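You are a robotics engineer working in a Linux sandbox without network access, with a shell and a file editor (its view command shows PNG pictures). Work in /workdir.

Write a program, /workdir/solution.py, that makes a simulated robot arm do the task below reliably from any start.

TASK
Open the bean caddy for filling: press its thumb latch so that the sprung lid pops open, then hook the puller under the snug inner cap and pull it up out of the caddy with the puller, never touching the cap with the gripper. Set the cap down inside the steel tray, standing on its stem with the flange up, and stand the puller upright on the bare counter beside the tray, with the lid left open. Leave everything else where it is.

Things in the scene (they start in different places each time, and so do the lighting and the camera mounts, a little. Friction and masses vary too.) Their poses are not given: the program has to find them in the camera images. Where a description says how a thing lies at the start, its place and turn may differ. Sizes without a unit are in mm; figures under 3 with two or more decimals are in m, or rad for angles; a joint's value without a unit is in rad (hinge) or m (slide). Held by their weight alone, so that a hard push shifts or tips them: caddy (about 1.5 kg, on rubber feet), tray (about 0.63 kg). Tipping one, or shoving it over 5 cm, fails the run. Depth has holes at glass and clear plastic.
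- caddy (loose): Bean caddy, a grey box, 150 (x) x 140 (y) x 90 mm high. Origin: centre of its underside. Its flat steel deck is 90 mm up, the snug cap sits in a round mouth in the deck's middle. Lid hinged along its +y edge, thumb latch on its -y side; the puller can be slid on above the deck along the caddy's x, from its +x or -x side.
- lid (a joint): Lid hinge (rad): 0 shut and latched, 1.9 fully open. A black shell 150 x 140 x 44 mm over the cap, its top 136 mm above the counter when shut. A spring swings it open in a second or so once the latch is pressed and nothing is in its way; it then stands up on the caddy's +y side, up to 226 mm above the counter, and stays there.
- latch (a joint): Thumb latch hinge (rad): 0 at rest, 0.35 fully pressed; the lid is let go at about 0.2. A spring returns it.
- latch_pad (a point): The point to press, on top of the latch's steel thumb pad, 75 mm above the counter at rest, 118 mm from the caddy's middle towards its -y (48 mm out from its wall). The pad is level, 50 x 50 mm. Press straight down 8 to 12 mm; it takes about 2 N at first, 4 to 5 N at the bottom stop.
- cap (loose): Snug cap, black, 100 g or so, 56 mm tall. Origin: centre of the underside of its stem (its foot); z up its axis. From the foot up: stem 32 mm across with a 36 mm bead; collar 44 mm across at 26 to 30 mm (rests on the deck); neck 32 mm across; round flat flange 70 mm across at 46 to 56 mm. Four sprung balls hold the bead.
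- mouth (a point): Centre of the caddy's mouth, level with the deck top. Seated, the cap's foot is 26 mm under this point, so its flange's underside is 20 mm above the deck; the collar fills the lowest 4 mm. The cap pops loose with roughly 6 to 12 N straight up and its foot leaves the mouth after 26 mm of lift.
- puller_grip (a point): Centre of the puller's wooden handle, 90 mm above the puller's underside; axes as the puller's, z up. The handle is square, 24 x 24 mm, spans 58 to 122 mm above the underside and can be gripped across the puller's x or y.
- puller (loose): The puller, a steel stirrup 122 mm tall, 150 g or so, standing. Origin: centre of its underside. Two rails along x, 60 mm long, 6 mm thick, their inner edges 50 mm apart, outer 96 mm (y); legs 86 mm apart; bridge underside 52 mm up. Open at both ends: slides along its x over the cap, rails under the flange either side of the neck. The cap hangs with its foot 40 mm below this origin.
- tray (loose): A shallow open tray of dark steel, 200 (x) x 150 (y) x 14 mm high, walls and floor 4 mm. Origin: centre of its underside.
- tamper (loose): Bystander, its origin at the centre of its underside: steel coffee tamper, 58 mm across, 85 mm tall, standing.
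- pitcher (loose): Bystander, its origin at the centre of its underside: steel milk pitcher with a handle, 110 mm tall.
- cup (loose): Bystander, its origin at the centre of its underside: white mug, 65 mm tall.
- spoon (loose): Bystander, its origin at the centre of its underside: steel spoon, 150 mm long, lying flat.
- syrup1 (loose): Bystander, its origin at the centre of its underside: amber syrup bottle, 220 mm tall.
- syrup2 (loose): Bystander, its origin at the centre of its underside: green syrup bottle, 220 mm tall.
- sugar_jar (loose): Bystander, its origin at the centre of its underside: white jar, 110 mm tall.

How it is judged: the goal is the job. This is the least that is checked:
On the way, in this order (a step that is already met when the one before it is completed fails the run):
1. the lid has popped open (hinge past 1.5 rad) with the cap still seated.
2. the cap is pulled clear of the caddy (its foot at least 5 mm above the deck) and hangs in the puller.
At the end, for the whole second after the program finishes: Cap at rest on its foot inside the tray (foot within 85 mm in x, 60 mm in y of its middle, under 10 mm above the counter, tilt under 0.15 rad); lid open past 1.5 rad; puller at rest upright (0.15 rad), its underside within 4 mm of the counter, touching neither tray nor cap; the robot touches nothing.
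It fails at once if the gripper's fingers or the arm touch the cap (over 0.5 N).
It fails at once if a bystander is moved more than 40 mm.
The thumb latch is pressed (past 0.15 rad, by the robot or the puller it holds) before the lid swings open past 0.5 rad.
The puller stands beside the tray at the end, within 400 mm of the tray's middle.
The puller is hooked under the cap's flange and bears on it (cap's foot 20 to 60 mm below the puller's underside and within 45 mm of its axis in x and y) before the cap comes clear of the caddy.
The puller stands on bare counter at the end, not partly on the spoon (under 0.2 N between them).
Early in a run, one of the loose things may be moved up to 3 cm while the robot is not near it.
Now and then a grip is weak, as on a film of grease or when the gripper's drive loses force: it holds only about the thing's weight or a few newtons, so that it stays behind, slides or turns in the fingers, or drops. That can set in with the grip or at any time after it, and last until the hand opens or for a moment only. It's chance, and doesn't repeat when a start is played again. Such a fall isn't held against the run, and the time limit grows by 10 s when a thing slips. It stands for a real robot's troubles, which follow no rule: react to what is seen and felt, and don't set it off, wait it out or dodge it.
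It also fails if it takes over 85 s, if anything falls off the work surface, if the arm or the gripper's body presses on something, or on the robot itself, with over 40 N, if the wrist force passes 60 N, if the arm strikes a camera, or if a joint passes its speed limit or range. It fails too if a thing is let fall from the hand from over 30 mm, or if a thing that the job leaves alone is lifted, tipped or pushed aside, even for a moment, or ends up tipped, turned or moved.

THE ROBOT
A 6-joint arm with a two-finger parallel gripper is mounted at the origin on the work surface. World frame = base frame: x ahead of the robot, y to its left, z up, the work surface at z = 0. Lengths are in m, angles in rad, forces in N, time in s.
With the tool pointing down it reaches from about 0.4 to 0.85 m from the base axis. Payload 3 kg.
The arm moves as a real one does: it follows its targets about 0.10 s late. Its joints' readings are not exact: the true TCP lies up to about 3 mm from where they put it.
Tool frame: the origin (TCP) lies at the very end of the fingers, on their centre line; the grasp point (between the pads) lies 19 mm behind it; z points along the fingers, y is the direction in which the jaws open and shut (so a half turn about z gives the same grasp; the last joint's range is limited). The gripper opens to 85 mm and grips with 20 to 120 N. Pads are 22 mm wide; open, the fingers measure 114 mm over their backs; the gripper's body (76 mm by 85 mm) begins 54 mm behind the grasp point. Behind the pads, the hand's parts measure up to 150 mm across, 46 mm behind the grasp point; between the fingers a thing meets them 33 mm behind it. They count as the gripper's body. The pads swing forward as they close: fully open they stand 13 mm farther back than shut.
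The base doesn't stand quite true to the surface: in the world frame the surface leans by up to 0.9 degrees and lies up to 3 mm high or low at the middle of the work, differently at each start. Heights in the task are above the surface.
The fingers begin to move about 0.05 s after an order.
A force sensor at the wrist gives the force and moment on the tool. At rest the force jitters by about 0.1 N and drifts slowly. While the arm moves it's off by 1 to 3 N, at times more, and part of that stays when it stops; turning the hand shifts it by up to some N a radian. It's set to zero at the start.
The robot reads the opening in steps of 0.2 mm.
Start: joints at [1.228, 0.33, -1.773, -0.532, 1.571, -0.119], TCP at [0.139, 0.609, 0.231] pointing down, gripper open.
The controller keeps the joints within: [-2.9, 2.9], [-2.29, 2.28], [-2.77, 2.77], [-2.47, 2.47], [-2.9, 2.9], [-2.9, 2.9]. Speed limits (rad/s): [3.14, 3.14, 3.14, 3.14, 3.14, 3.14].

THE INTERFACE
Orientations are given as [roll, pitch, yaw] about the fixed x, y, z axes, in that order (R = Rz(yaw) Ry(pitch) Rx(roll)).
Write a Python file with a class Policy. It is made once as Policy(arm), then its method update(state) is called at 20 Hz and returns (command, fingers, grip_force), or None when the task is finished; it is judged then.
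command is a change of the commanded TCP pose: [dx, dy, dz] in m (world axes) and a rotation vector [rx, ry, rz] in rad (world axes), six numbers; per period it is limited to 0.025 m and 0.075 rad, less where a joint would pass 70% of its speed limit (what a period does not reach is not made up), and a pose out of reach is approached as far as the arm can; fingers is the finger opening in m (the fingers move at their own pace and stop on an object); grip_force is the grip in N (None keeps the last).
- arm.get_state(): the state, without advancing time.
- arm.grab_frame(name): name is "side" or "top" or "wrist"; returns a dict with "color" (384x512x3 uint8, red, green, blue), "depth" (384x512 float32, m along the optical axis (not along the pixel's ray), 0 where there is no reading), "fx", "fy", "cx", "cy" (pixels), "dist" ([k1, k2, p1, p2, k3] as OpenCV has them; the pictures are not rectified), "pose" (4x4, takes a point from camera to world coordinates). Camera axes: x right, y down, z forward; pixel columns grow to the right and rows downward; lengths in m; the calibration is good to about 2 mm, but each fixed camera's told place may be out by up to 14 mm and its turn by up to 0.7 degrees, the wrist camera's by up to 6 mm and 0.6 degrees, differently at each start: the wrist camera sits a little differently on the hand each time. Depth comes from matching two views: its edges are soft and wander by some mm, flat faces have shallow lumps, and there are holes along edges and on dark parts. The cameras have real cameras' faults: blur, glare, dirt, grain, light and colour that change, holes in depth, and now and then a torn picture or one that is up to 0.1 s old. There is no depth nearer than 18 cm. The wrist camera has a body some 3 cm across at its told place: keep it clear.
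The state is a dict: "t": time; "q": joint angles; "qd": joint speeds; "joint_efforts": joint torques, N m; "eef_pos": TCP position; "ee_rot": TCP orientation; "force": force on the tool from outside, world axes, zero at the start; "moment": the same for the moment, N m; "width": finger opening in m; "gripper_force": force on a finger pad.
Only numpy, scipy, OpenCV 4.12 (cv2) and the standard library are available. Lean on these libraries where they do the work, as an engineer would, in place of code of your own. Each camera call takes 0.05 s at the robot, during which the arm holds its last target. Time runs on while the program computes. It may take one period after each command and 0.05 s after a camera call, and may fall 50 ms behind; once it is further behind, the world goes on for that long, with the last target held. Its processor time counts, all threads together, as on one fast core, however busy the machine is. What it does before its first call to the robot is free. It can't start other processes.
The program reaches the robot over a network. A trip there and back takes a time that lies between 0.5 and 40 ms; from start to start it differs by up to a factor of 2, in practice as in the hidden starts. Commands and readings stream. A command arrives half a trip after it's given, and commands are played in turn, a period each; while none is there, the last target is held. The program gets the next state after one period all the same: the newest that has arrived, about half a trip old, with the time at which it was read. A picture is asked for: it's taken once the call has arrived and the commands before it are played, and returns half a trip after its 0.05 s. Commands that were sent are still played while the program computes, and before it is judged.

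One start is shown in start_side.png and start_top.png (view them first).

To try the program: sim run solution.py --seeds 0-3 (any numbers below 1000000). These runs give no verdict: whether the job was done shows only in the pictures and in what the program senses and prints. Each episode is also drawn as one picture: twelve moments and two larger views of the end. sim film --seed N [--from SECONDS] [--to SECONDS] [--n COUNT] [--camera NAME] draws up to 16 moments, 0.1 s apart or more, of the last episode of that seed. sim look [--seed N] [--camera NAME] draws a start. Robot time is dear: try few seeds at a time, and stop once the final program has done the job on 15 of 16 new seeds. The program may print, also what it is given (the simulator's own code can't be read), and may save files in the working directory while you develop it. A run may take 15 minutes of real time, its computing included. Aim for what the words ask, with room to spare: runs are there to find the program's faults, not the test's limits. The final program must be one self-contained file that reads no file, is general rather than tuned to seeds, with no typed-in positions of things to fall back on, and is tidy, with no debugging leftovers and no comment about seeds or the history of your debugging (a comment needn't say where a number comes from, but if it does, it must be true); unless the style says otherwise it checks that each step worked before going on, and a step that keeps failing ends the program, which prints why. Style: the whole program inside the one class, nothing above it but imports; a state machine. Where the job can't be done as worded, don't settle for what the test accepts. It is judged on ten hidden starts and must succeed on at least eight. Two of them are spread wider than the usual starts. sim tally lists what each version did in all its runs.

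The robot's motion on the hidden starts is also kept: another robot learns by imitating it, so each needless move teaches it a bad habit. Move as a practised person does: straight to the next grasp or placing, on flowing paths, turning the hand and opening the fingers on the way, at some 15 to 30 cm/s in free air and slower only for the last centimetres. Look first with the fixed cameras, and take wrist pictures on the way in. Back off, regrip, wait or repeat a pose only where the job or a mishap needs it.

View /workdir/start_side.png

View /workdir/start_top.png

```bash
cd /workdir; ls -la; sim --help; sim run --help; sim look --help; sim film --help; nproc; python3 -c "import matplotlib; print(matplotlib.__version__)"; python3 --version
```

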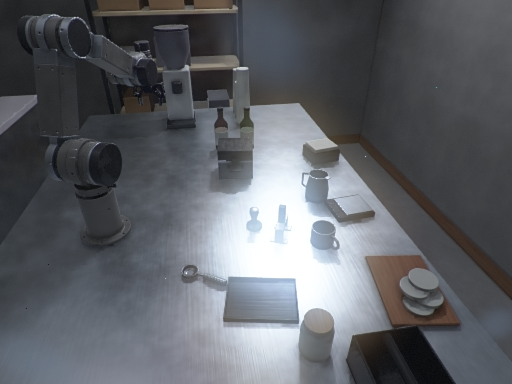

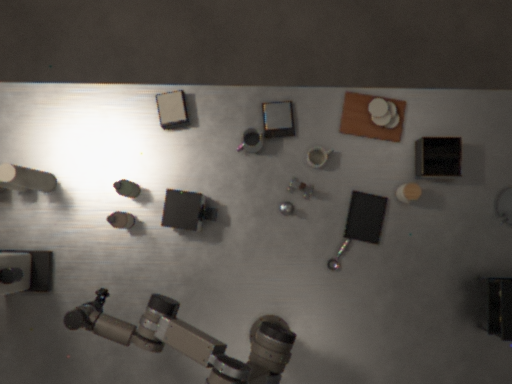

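```text
total 456
drwxr-xr-x  3 agent agent   4096 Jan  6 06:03 .
drwxr-xr-x 23 root  root    4096 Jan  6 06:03 ..
drwxr-xr-x  2 agent agent   4096 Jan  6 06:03 pics
-rw-r--r--  1 agent agent 219448 Jan  1  1970 start_side.png
-rw-r--r--  1 agent agent 233136 Jan  1  1970 start_top.png
usage: sim [-h] {run,look,film,tally} ...

positional arguments:
  {run,look,film,tally}

options:
  -h, --help            show this help message and exit
usage: sim run [-h] [--seeds SEEDS] [--film] program

positional arguments:
  program

options:
  -h, --help     show this help message and exit
  --seeds SEEDS
  --film
usage: sim look [-h] [--seed SEED] [--camera CAMERA]

options:
  -h, --help       show this help message and exit
  --seed SEED
  --camera CAMERA
usage: sim film [-h] [--seed SEED] [--from START] [--to STOP] [--n N]
                [--camera CAMERA]

options:
  -h, --help       show this help message and exit
  --seed SEED
  --from START
  --to STOP
  --n N
  --camera CAMERA
4
Python 3.13.15
Traceback (most recent call last):
  File "<string>", line 1, in <module>
    import matplotlib; print(matplotlib.__version__)
    ^^^^^^^^^^^^^^^^^
ModuleNotFoundError: No module named 'matplotlib'
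```

```bash
cd /workdir; mkdir -p data; cat > cap.py <<'E'
import numpy as np, pickle, glob
class Policy:
    def __init__(s, arm):
        s.arm=arm
    def update(s, st):
        d={n:[s.arm.grab_frame(n) for _ in range(3)] for n in ("top","side","wrist")}
        d['st']=st
        k=len(glob.glob('/workdir/data/c*.pkl'))
        import os
        pickle.dump(d,open('/workdir/data/c%d_%d.pkl'%(k,os.getpid()),'wb'))
        np.set_printoptions(precision=4,suppress=True)
        print(st)
        for n in ("top","side","wrist"):
            f=d[n][0]; print(n,{k:v for k,v in f.items() if k not in('color','depth')})
        return None
E
sim run cap.py --seeds 0-0; ls data pics; sim look --seed 1; sim tally
```

```text
seed 0: ran (2.08 s)
  peaks (forces smoothed over 0.04 s; joint_speed as a share of its limit): {'wrist_N': 0.02, 'joint_speed': 0.0}
  printed:
    {'t': 0.0, 'q': array([ 1.228 ,  0.3304, -1.7732, -0.5317,  1.5708, -0.1191]), 'qd': array([ 0.0011, -0.0008, -0.0019, -0.0012, -0.0018, -0.    ]), 'joint_efforts': array([ -0.0601, -49.5925,  22.934 ,  -5.634 ,  -0.0111,   0.0023]), 'eef_pos': array([0.1386, 0.6092, 0.2308]), 'ee_rot': array([-3.1414,  0.0011,  1.3471]), 'force': array([0., 0., 0.]), 'moment': array([-0.0001, -0.0008,  0.0005]), 'gripper_force': 0.0, 'width': 0.085456}
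    top {'fx': 484.05333333333334, 'fy': 484.05333333333334, 'cx': 268.94, 'cy': 202.91333333333333, 'dist': array([-0.0024,  0.    ,  0.    ,  0.    ,  0.    ]), 'pose': array([[-0.013 , -0.9972,  0.0733,  0.4116],
           [-0.9999,  0.0136,  0.0074, -0.0016],
           [-0.0084, -0.0732, -0.9973,  2.0349],
           [ 0.    ,  0.    ,  0.    ,  1.    ]])}
    side {'fx': 345.86400000000003, 'fy': 345.44000000000005, 'cx': 254.45999999999998, 'cy': 193.212, 'dist': array([-0.0535,  0.0622,  0.    ,  0.0009, -0.0204]), 'pose': array([[ 0.9869, -0.0847,  0.1375,  0.379 ],
           [-0.1615, -0.5168,  0.8407, -1.0417],
           [-0.0001, -0.8519, -0.5237,  0.7396],
           [ 0.    ,  0.    ,  0.    ,  1.    ]])}
    wrist {'fx': 361.024, 'fy': 361.024, 'cx': 260.14, 'cy': 195.85999999999999, 'dist': array([0.1177, 0.    , 0.    , 0.    , 0.    ]), 'pose': array([[ 0.975 , -0.211 , -0.0701,  0.1588],
           [-0.2223, -0.9249, -0.3084,  0.6878],
           [ 0.0003,  0.3163, -0.9487,  0.3732],
           [ 0.    ,  0.    ,  0.    ,  1.    ]])}
1 run
data:
c0_870.pkl

pics:
picture: /workdir/pics/look_1.png
version 1, cap.py: 1 runs, on seeds 0; peak wrist force 0 N, highest fall 0 mm, largest shift of a thing to be left alone 0 mm
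The program as it stands hasn't run.
```

```bash
cd /workdir; mv data/c0* data/s0.pkl; for s in 1 2 3 4 5; do sim run cap.py --seeds $s-$s | grep -A9 "top {" | head -9; mv data/c*.pkl data/s$s.pkl; done; ls pics data
cat > v.py <<'E'
import numpy as np,cv2,pickle,sys
def cloud(f):
    h,w=f['depth'].shape
    K=np.array([[f['fx'],0,f['cx']],[0,f['fy'],f['cy']],[0,0,1]])
    uv=np.stack(np.meshgrid(np.arange(w),np.arange(h)),-1).reshape(-1,1,2).astype(np.float32)
    n=cv2.undistortPoints(uv,K,np.array(f['dist'])).reshape(h,w,2)
    P=np.dstack([n,np.ones((h,w))])*f['depth'][...,None]
    P=P@f['pose'][:3,:3].T+f['pose'][:3,3]
    P[f['depth']<=0]=np.nan
    return P
def hm(P,lo=-0.02,hi=0.16):
    z=P[...,2]
    im=cv2.applyColorMap(np.uint8(np.clip((np.nan_to_num(z)-lo)/(hi-lo),0,1)*255),cv2.COLORMAP_TURBO)
    im[np.isnan(z)]=255
    return im
if __name__=='__main__':
    d=pickle.load(open(sys.argv[1],'rb'))
    rows=[]
    for n in('top','side'):
        f=d[n][0]
        a=np.hstack([f['color'][...,::-1],hm(cloud(f))])
        rows.append(cv2.resize(a,None,fx=2,fy=2,interpolation=cv2.INTER_NEAREST))
    cv2.imwrite('v.png',np.vstack(rows))
E
python3 v.py data/s0.pkl
```

View /workdir/v.png

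View /workdir/pics/look_1.png

```text
    top {'fx': 484.05333333333334, 'fy': 484.05333333333334, 'cx': 268.94, 'cy': 202.91333333333333, 'dist': array([-0.0024,  0.    ,  0.    ,  0.    ,  0.    ]), 'pose': array([[-0.02  , -0.9975,  0.0673,  0.4091],
           [-0.9998,  0.0205,  0.007 ,  0.0306],
           [-0.0083, -0.0671, -0.9977,  2.0488],
           [ 0.    ,  0.    ,  0.    ,  1.    ]])}
    side {'fx': 345.86400000000003, 'fy': 345.44000000000005, 'cx': 254.45999999999998, 'cy': 193.212, 'dist': array([-0.0535,  0.0622,  0.    ,  0.0009, -0.0204]), 'pose': array([[ 0.9823, -0.1321,  0.133 ,  0.3881],
           [-0.1835, -0.532 ,  0.8266, -1.0214],
           [-0.0384, -0.8364, -0.5468,  0.7639],
           [ 0.    ,  0.    ,  0.    ,  1.    ]])}
    wrist {'fx': 361.024, 'fy': 361.024, 'cx': 260.14, 'cy': 195.85999999999999, 'dist': array([0.1177, 0.    , 0.    , 0.    , 0.    ]), 'pose': array([[ 0.975 , -0.2109, -0.07  ,  0.1587],
    top {'fx': 484.05333333333334, 'fy': 484.05333333333334, 'cx': 268.94, 'cy': 202.91333333333333, 'dist': array([-0.0024,  0.    ,  0.    ,  0.    ,  0.    ]), 'pose': array([[ 0.0133, -0.9963,  0.0848,  0.3966],
           [-0.9999, -0.0135, -0.002 ,  0.0206],
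           [ 0.0031, -0.0847, -0.9964,  2.0604],
           [ 0.    ,  0.    ,  0.    ,  1.    ]])}
    side {'fx': 345.86400000000003, 'fy': 345.44000000000005, 'cx': 254.45999999999998, 'cy': 193.212, 'dist': array([-0.0535,  0.0622,  0.    ,  0.0009, -0.0204]), 'pose': array([[ 0.9843, -0.0829,  0.1556,  0.3751],
           [-0.1755, -0.5418,  0.822 , -1.0212],
           [ 0.0161, -0.8364, -0.5478,  0.7724],
           [ 0.    ,  0.    ,  0.    ,  1.    ]])}
    wrist {'fx': 361.024, 'fy': 361.024, 'cx': 260.14, 'cy': 195.85999999999999, 'dist': array([0.1177, 0.    , 0.    , 0.    , 0.    ]), 'pose': array([[ 0.975 , -0.2111, -0.0701,  0.1589],
    top {'fx': 484.05333333333334, 'fy': 484.05333333333334, 'cx': 268.94, 'cy': 202.91333333333333, 'dist': array([-0.0024,  0.    ,  0.    ,  0.    ,  0.    ]), 'pose': array([[ 0.0237, -0.997 ,  0.0743,  0.3835],
           [-0.9997, -0.0235,  0.0044,  0.0169],
           [-0.0027, -0.0744, -0.9972,  2.056 ],
           [ 0.    ,  0.    ,  0.    ,  1.    ]])}
    side {'fx': 345.86400000000003, 'fy': 345.44000000000005, 'cx': 254.45999999999998, 'cy': 193.212, 'dist': array([-0.0535,  0.0622,  0.    ,  0.0009, -0.0204]), 'pose': array([[ 0.9842, -0.0722,  0.1618,  0.3471],
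           [-0.1752, -0.5321,  0.8284, -1.0072],
           [ 0.0263, -0.8436, -0.5363,  0.7405],
           [ 0.    ,  0.    ,  0.    ,  1.    ]])}
    wrist {'fx': 361.024, 'fy': 361.024, 'cx': 260.14, 'cy': 195.85999999999999, 'dist': array([0.1177, 0.    , 0.    , 0.    , 0.    ]), 'pose': array([[ 0.9749, -0.2112, -0.0701,  0.159 ],
    top {'fx': 484.05333333333334, 'fy': 484.05333333333334, 'cx': 268.94, 'cy': 202.91333333333333, 'dist': array([-0.0024,  0.    ,  0.    ,  0.    ,  0.    ]), 'pose': array([[ 0.0067, -0.9974,  0.0724,  0.4044],
           [-1.    , -0.0062,  0.0073,  0.0201],
           [-0.0069, -0.0724, -0.9974,  2.0513],
           [ 0.    ,  0.    ,  0.    ,  1.    ]])}
    side {'fx': 345.86400000000003, 'fy': 345.44000000000005, 'cx': 254.45999999999998, 'cy': 193.212, 'dist': array([-0.0535,  0.0622,  0.    ,  0.0009, -0.0204]), 'pose': array([[ 0.9923, -0.0773,  0.0972,  0.4008],
           [-0.1236, -0.5386,  0.8335, -1.0498],
           [-0.0121, -0.839 , -0.5439,  0.783 ],
           [ 0.    ,  0.    ,  0.    ,  1.    ]])}
    wrist {'fx': 361.024, 'fy': 361.024, 'cx': 260.14, 'cy': 195.85999999999999, 'dist': array([0.1177, 0.    , 0.    , 0.    , 0.    ]), 'pose': array([[ 0.975 , -0.2109, -0.07  ,  0.1587],
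    top {'fx': 484.05333333333334, 'fy': 484.05333333333334, 'cx': 268.94, 'cy': 202.91333333333333, 'dist': array([-0.0024,  0.    ,  0.    ,  0.    ,  0.    ]), 'pose': array([[-0.0216, -0.9971,  0.0724,  0.3983],
           [-0.9998,  0.0218,  0.0016,  0.0119],
           [-0.0032, -0.0723, -0.9974,  2.0362],
           [ 0.    ,  0.    ,  0.    ,  1.    ]])}
    side {'fx': 345.86400000000003, 'fy': 345.44000000000005, 'cx': 254.45999999999998, 'cy': 193.212, 'dist': array([-0.0535,  0.0622,  0.    ,  0.0009, -0.0204]), 'pose': array([[ 0.9826, -0.1153,  0.1454,  0.3575],
           [-0.184 , -0.5044,  0.8436, -1.0359],
           [-0.0239, -0.8557, -0.5169,  0.7566],
           [ 0.    ,  0.    ,  0.    ,  1.    ]])}
    wrist {'fx': 361.024, 'fy': 361.024, 'cx': 260.14, 'cy': 195.85999999999999, 'dist': array([0.1177, 0.    , 0.    , 0.    , 0.    ]), 'pose': array([[ 0.975 , -0.211 , -0.0701,  0.1588],
data:
s0.pkl
s1.pkl
s2.pkl
s3.pkl
s4.pkl
s5.pkl

pics:
look_1.png
```

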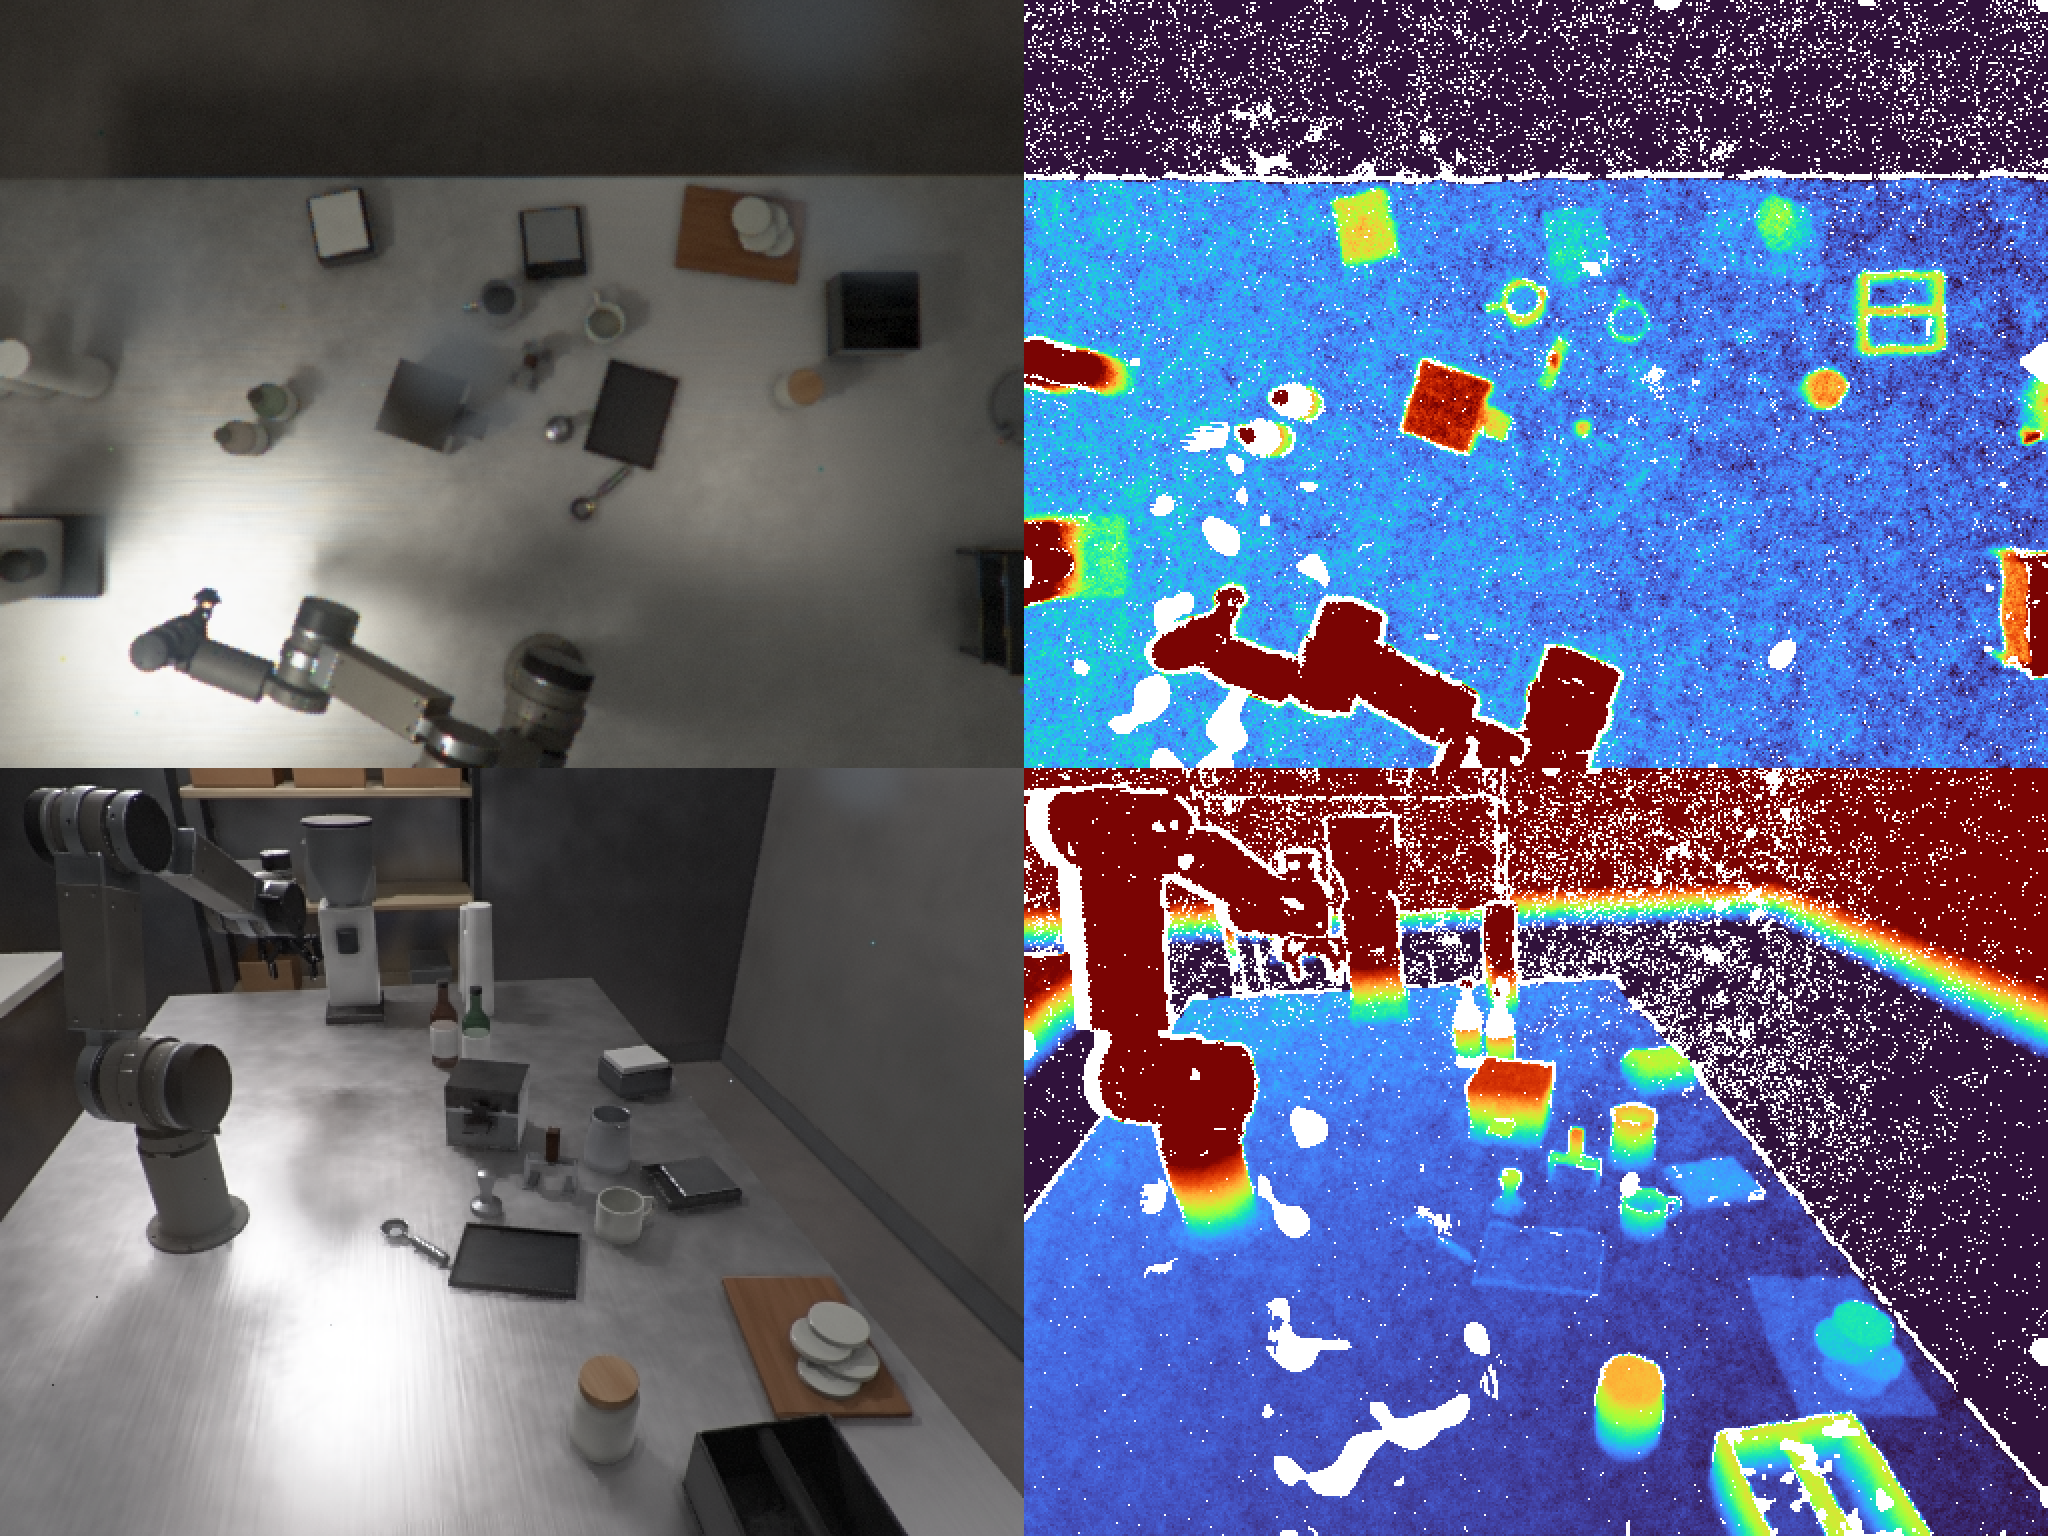

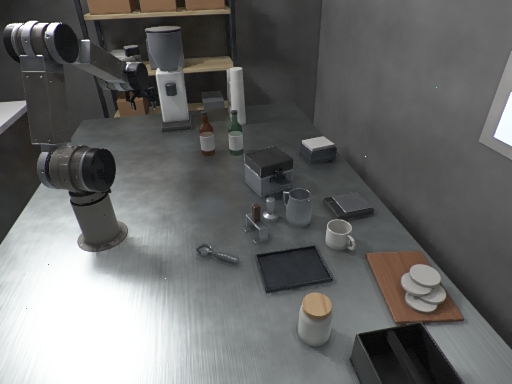

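```bash
cd /workdir; for s in $(seq 0 23); do sim look --seed $s --camera top >/dev/null; cp pics/look_$s*.png data/lt$s.png 2>/dev/null || ls pics; done; ls pics | head -30; python3 -c "
import cv2,numpy as np
ims=[cv2.imread(f'data/lt{s}.png')[80:330,80:480] for s in range(24)]
cv2.imwrite('v.png',np.vstack([np.hstack(ims[i*4:i*4+4]) for i in range(6)]))"
```

View /workdir/v.png

```text
look_1.png
look_2.png
look_1.png
look_10.png
look_11.png
look_12.png
look_13.png
look_14.png
look_15.png
look_16.png
look_17.png
look_18.png
look_19.png
look_2.png
look_20.png
look_21.png
look_22.png
look_23.png
look_24.png
look_25.png
look_3.png
look_4.png
look_5.png
look_6.png
look_7.png
look_8.png
look_9.png
[ WARN:0@0.018] global loadsave.cpp:275 findDecoder imread_('data/lt0.png'): can't open/read file: check file path/integrity
Traceback (most recent call last):
  File "<string>", line 3, in <module>
    ims=[cv2.imread(f'data/lt{s}.png')[80:330,80:480] for s in range(24)]
         ~~~~~~~~~~~~~~~~~~~~~~~~~~~~~^^^^^^^^^^^^^^^
TypeError: 'NoneType' object is not subscriptable
```

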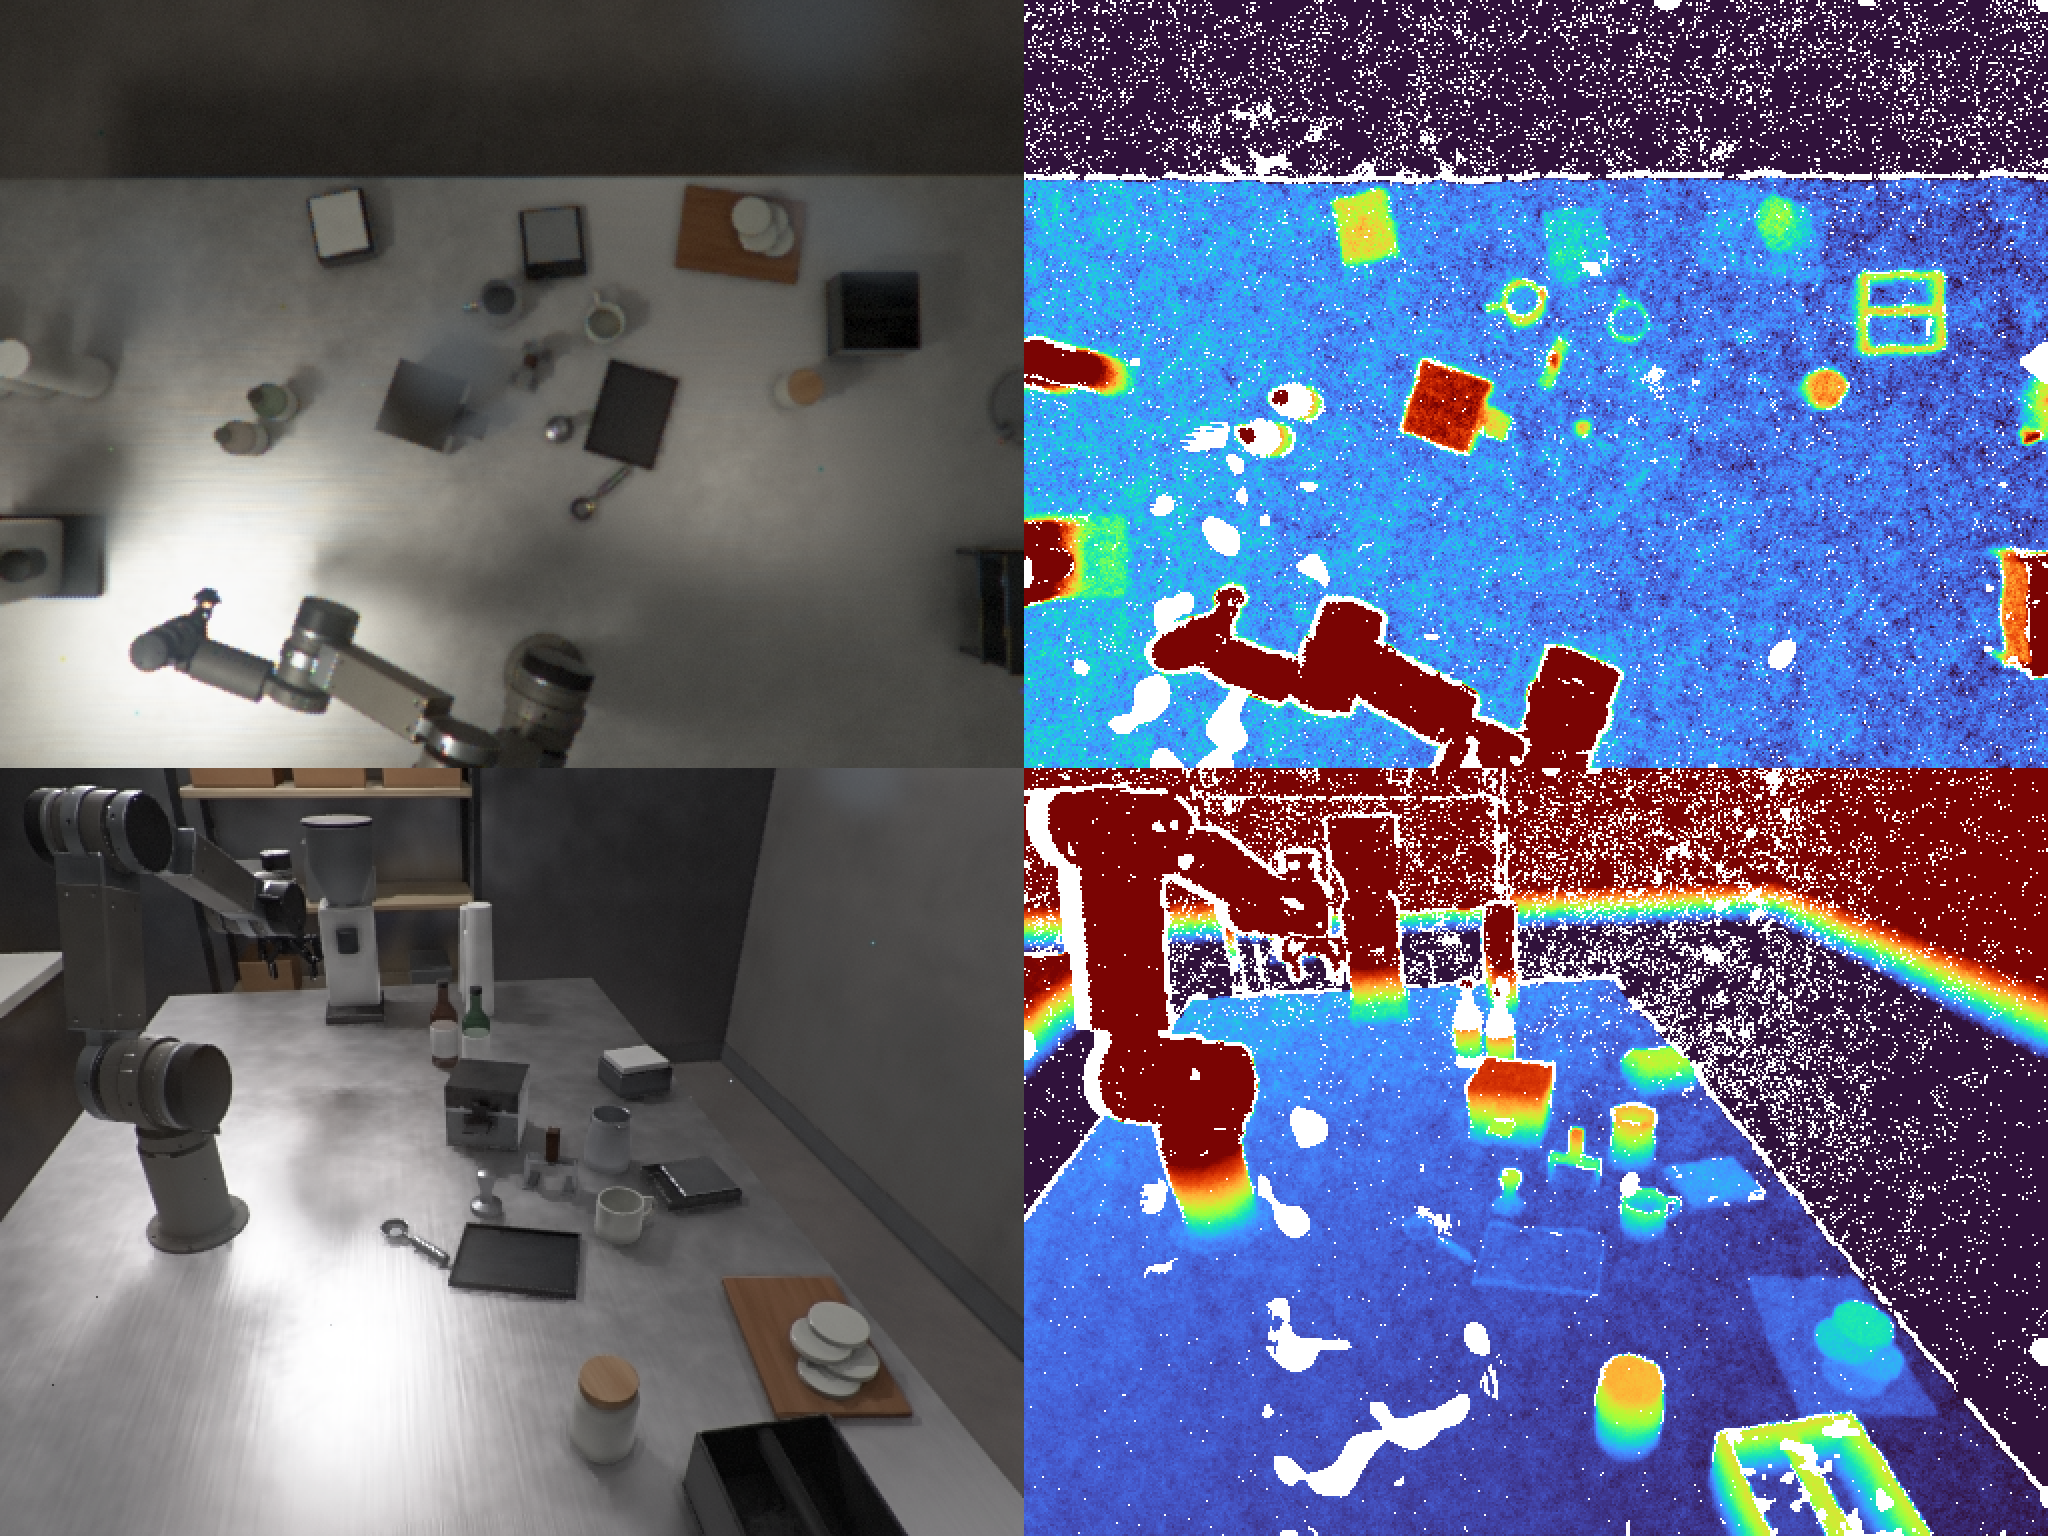

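```bash
cd /workdir; rm data/lt*; python3 -c "
import cv2,numpy as np
ims=[cv2.imread(f'pics/look_{s+2}.png')[80:330,80:480] for s in range(24)]
cv2.imwrite('v.png',np.vstack([np.hstack(ims[i*4:i*4+4]) for i in range(6)]))"
```

View /workdir/v.png

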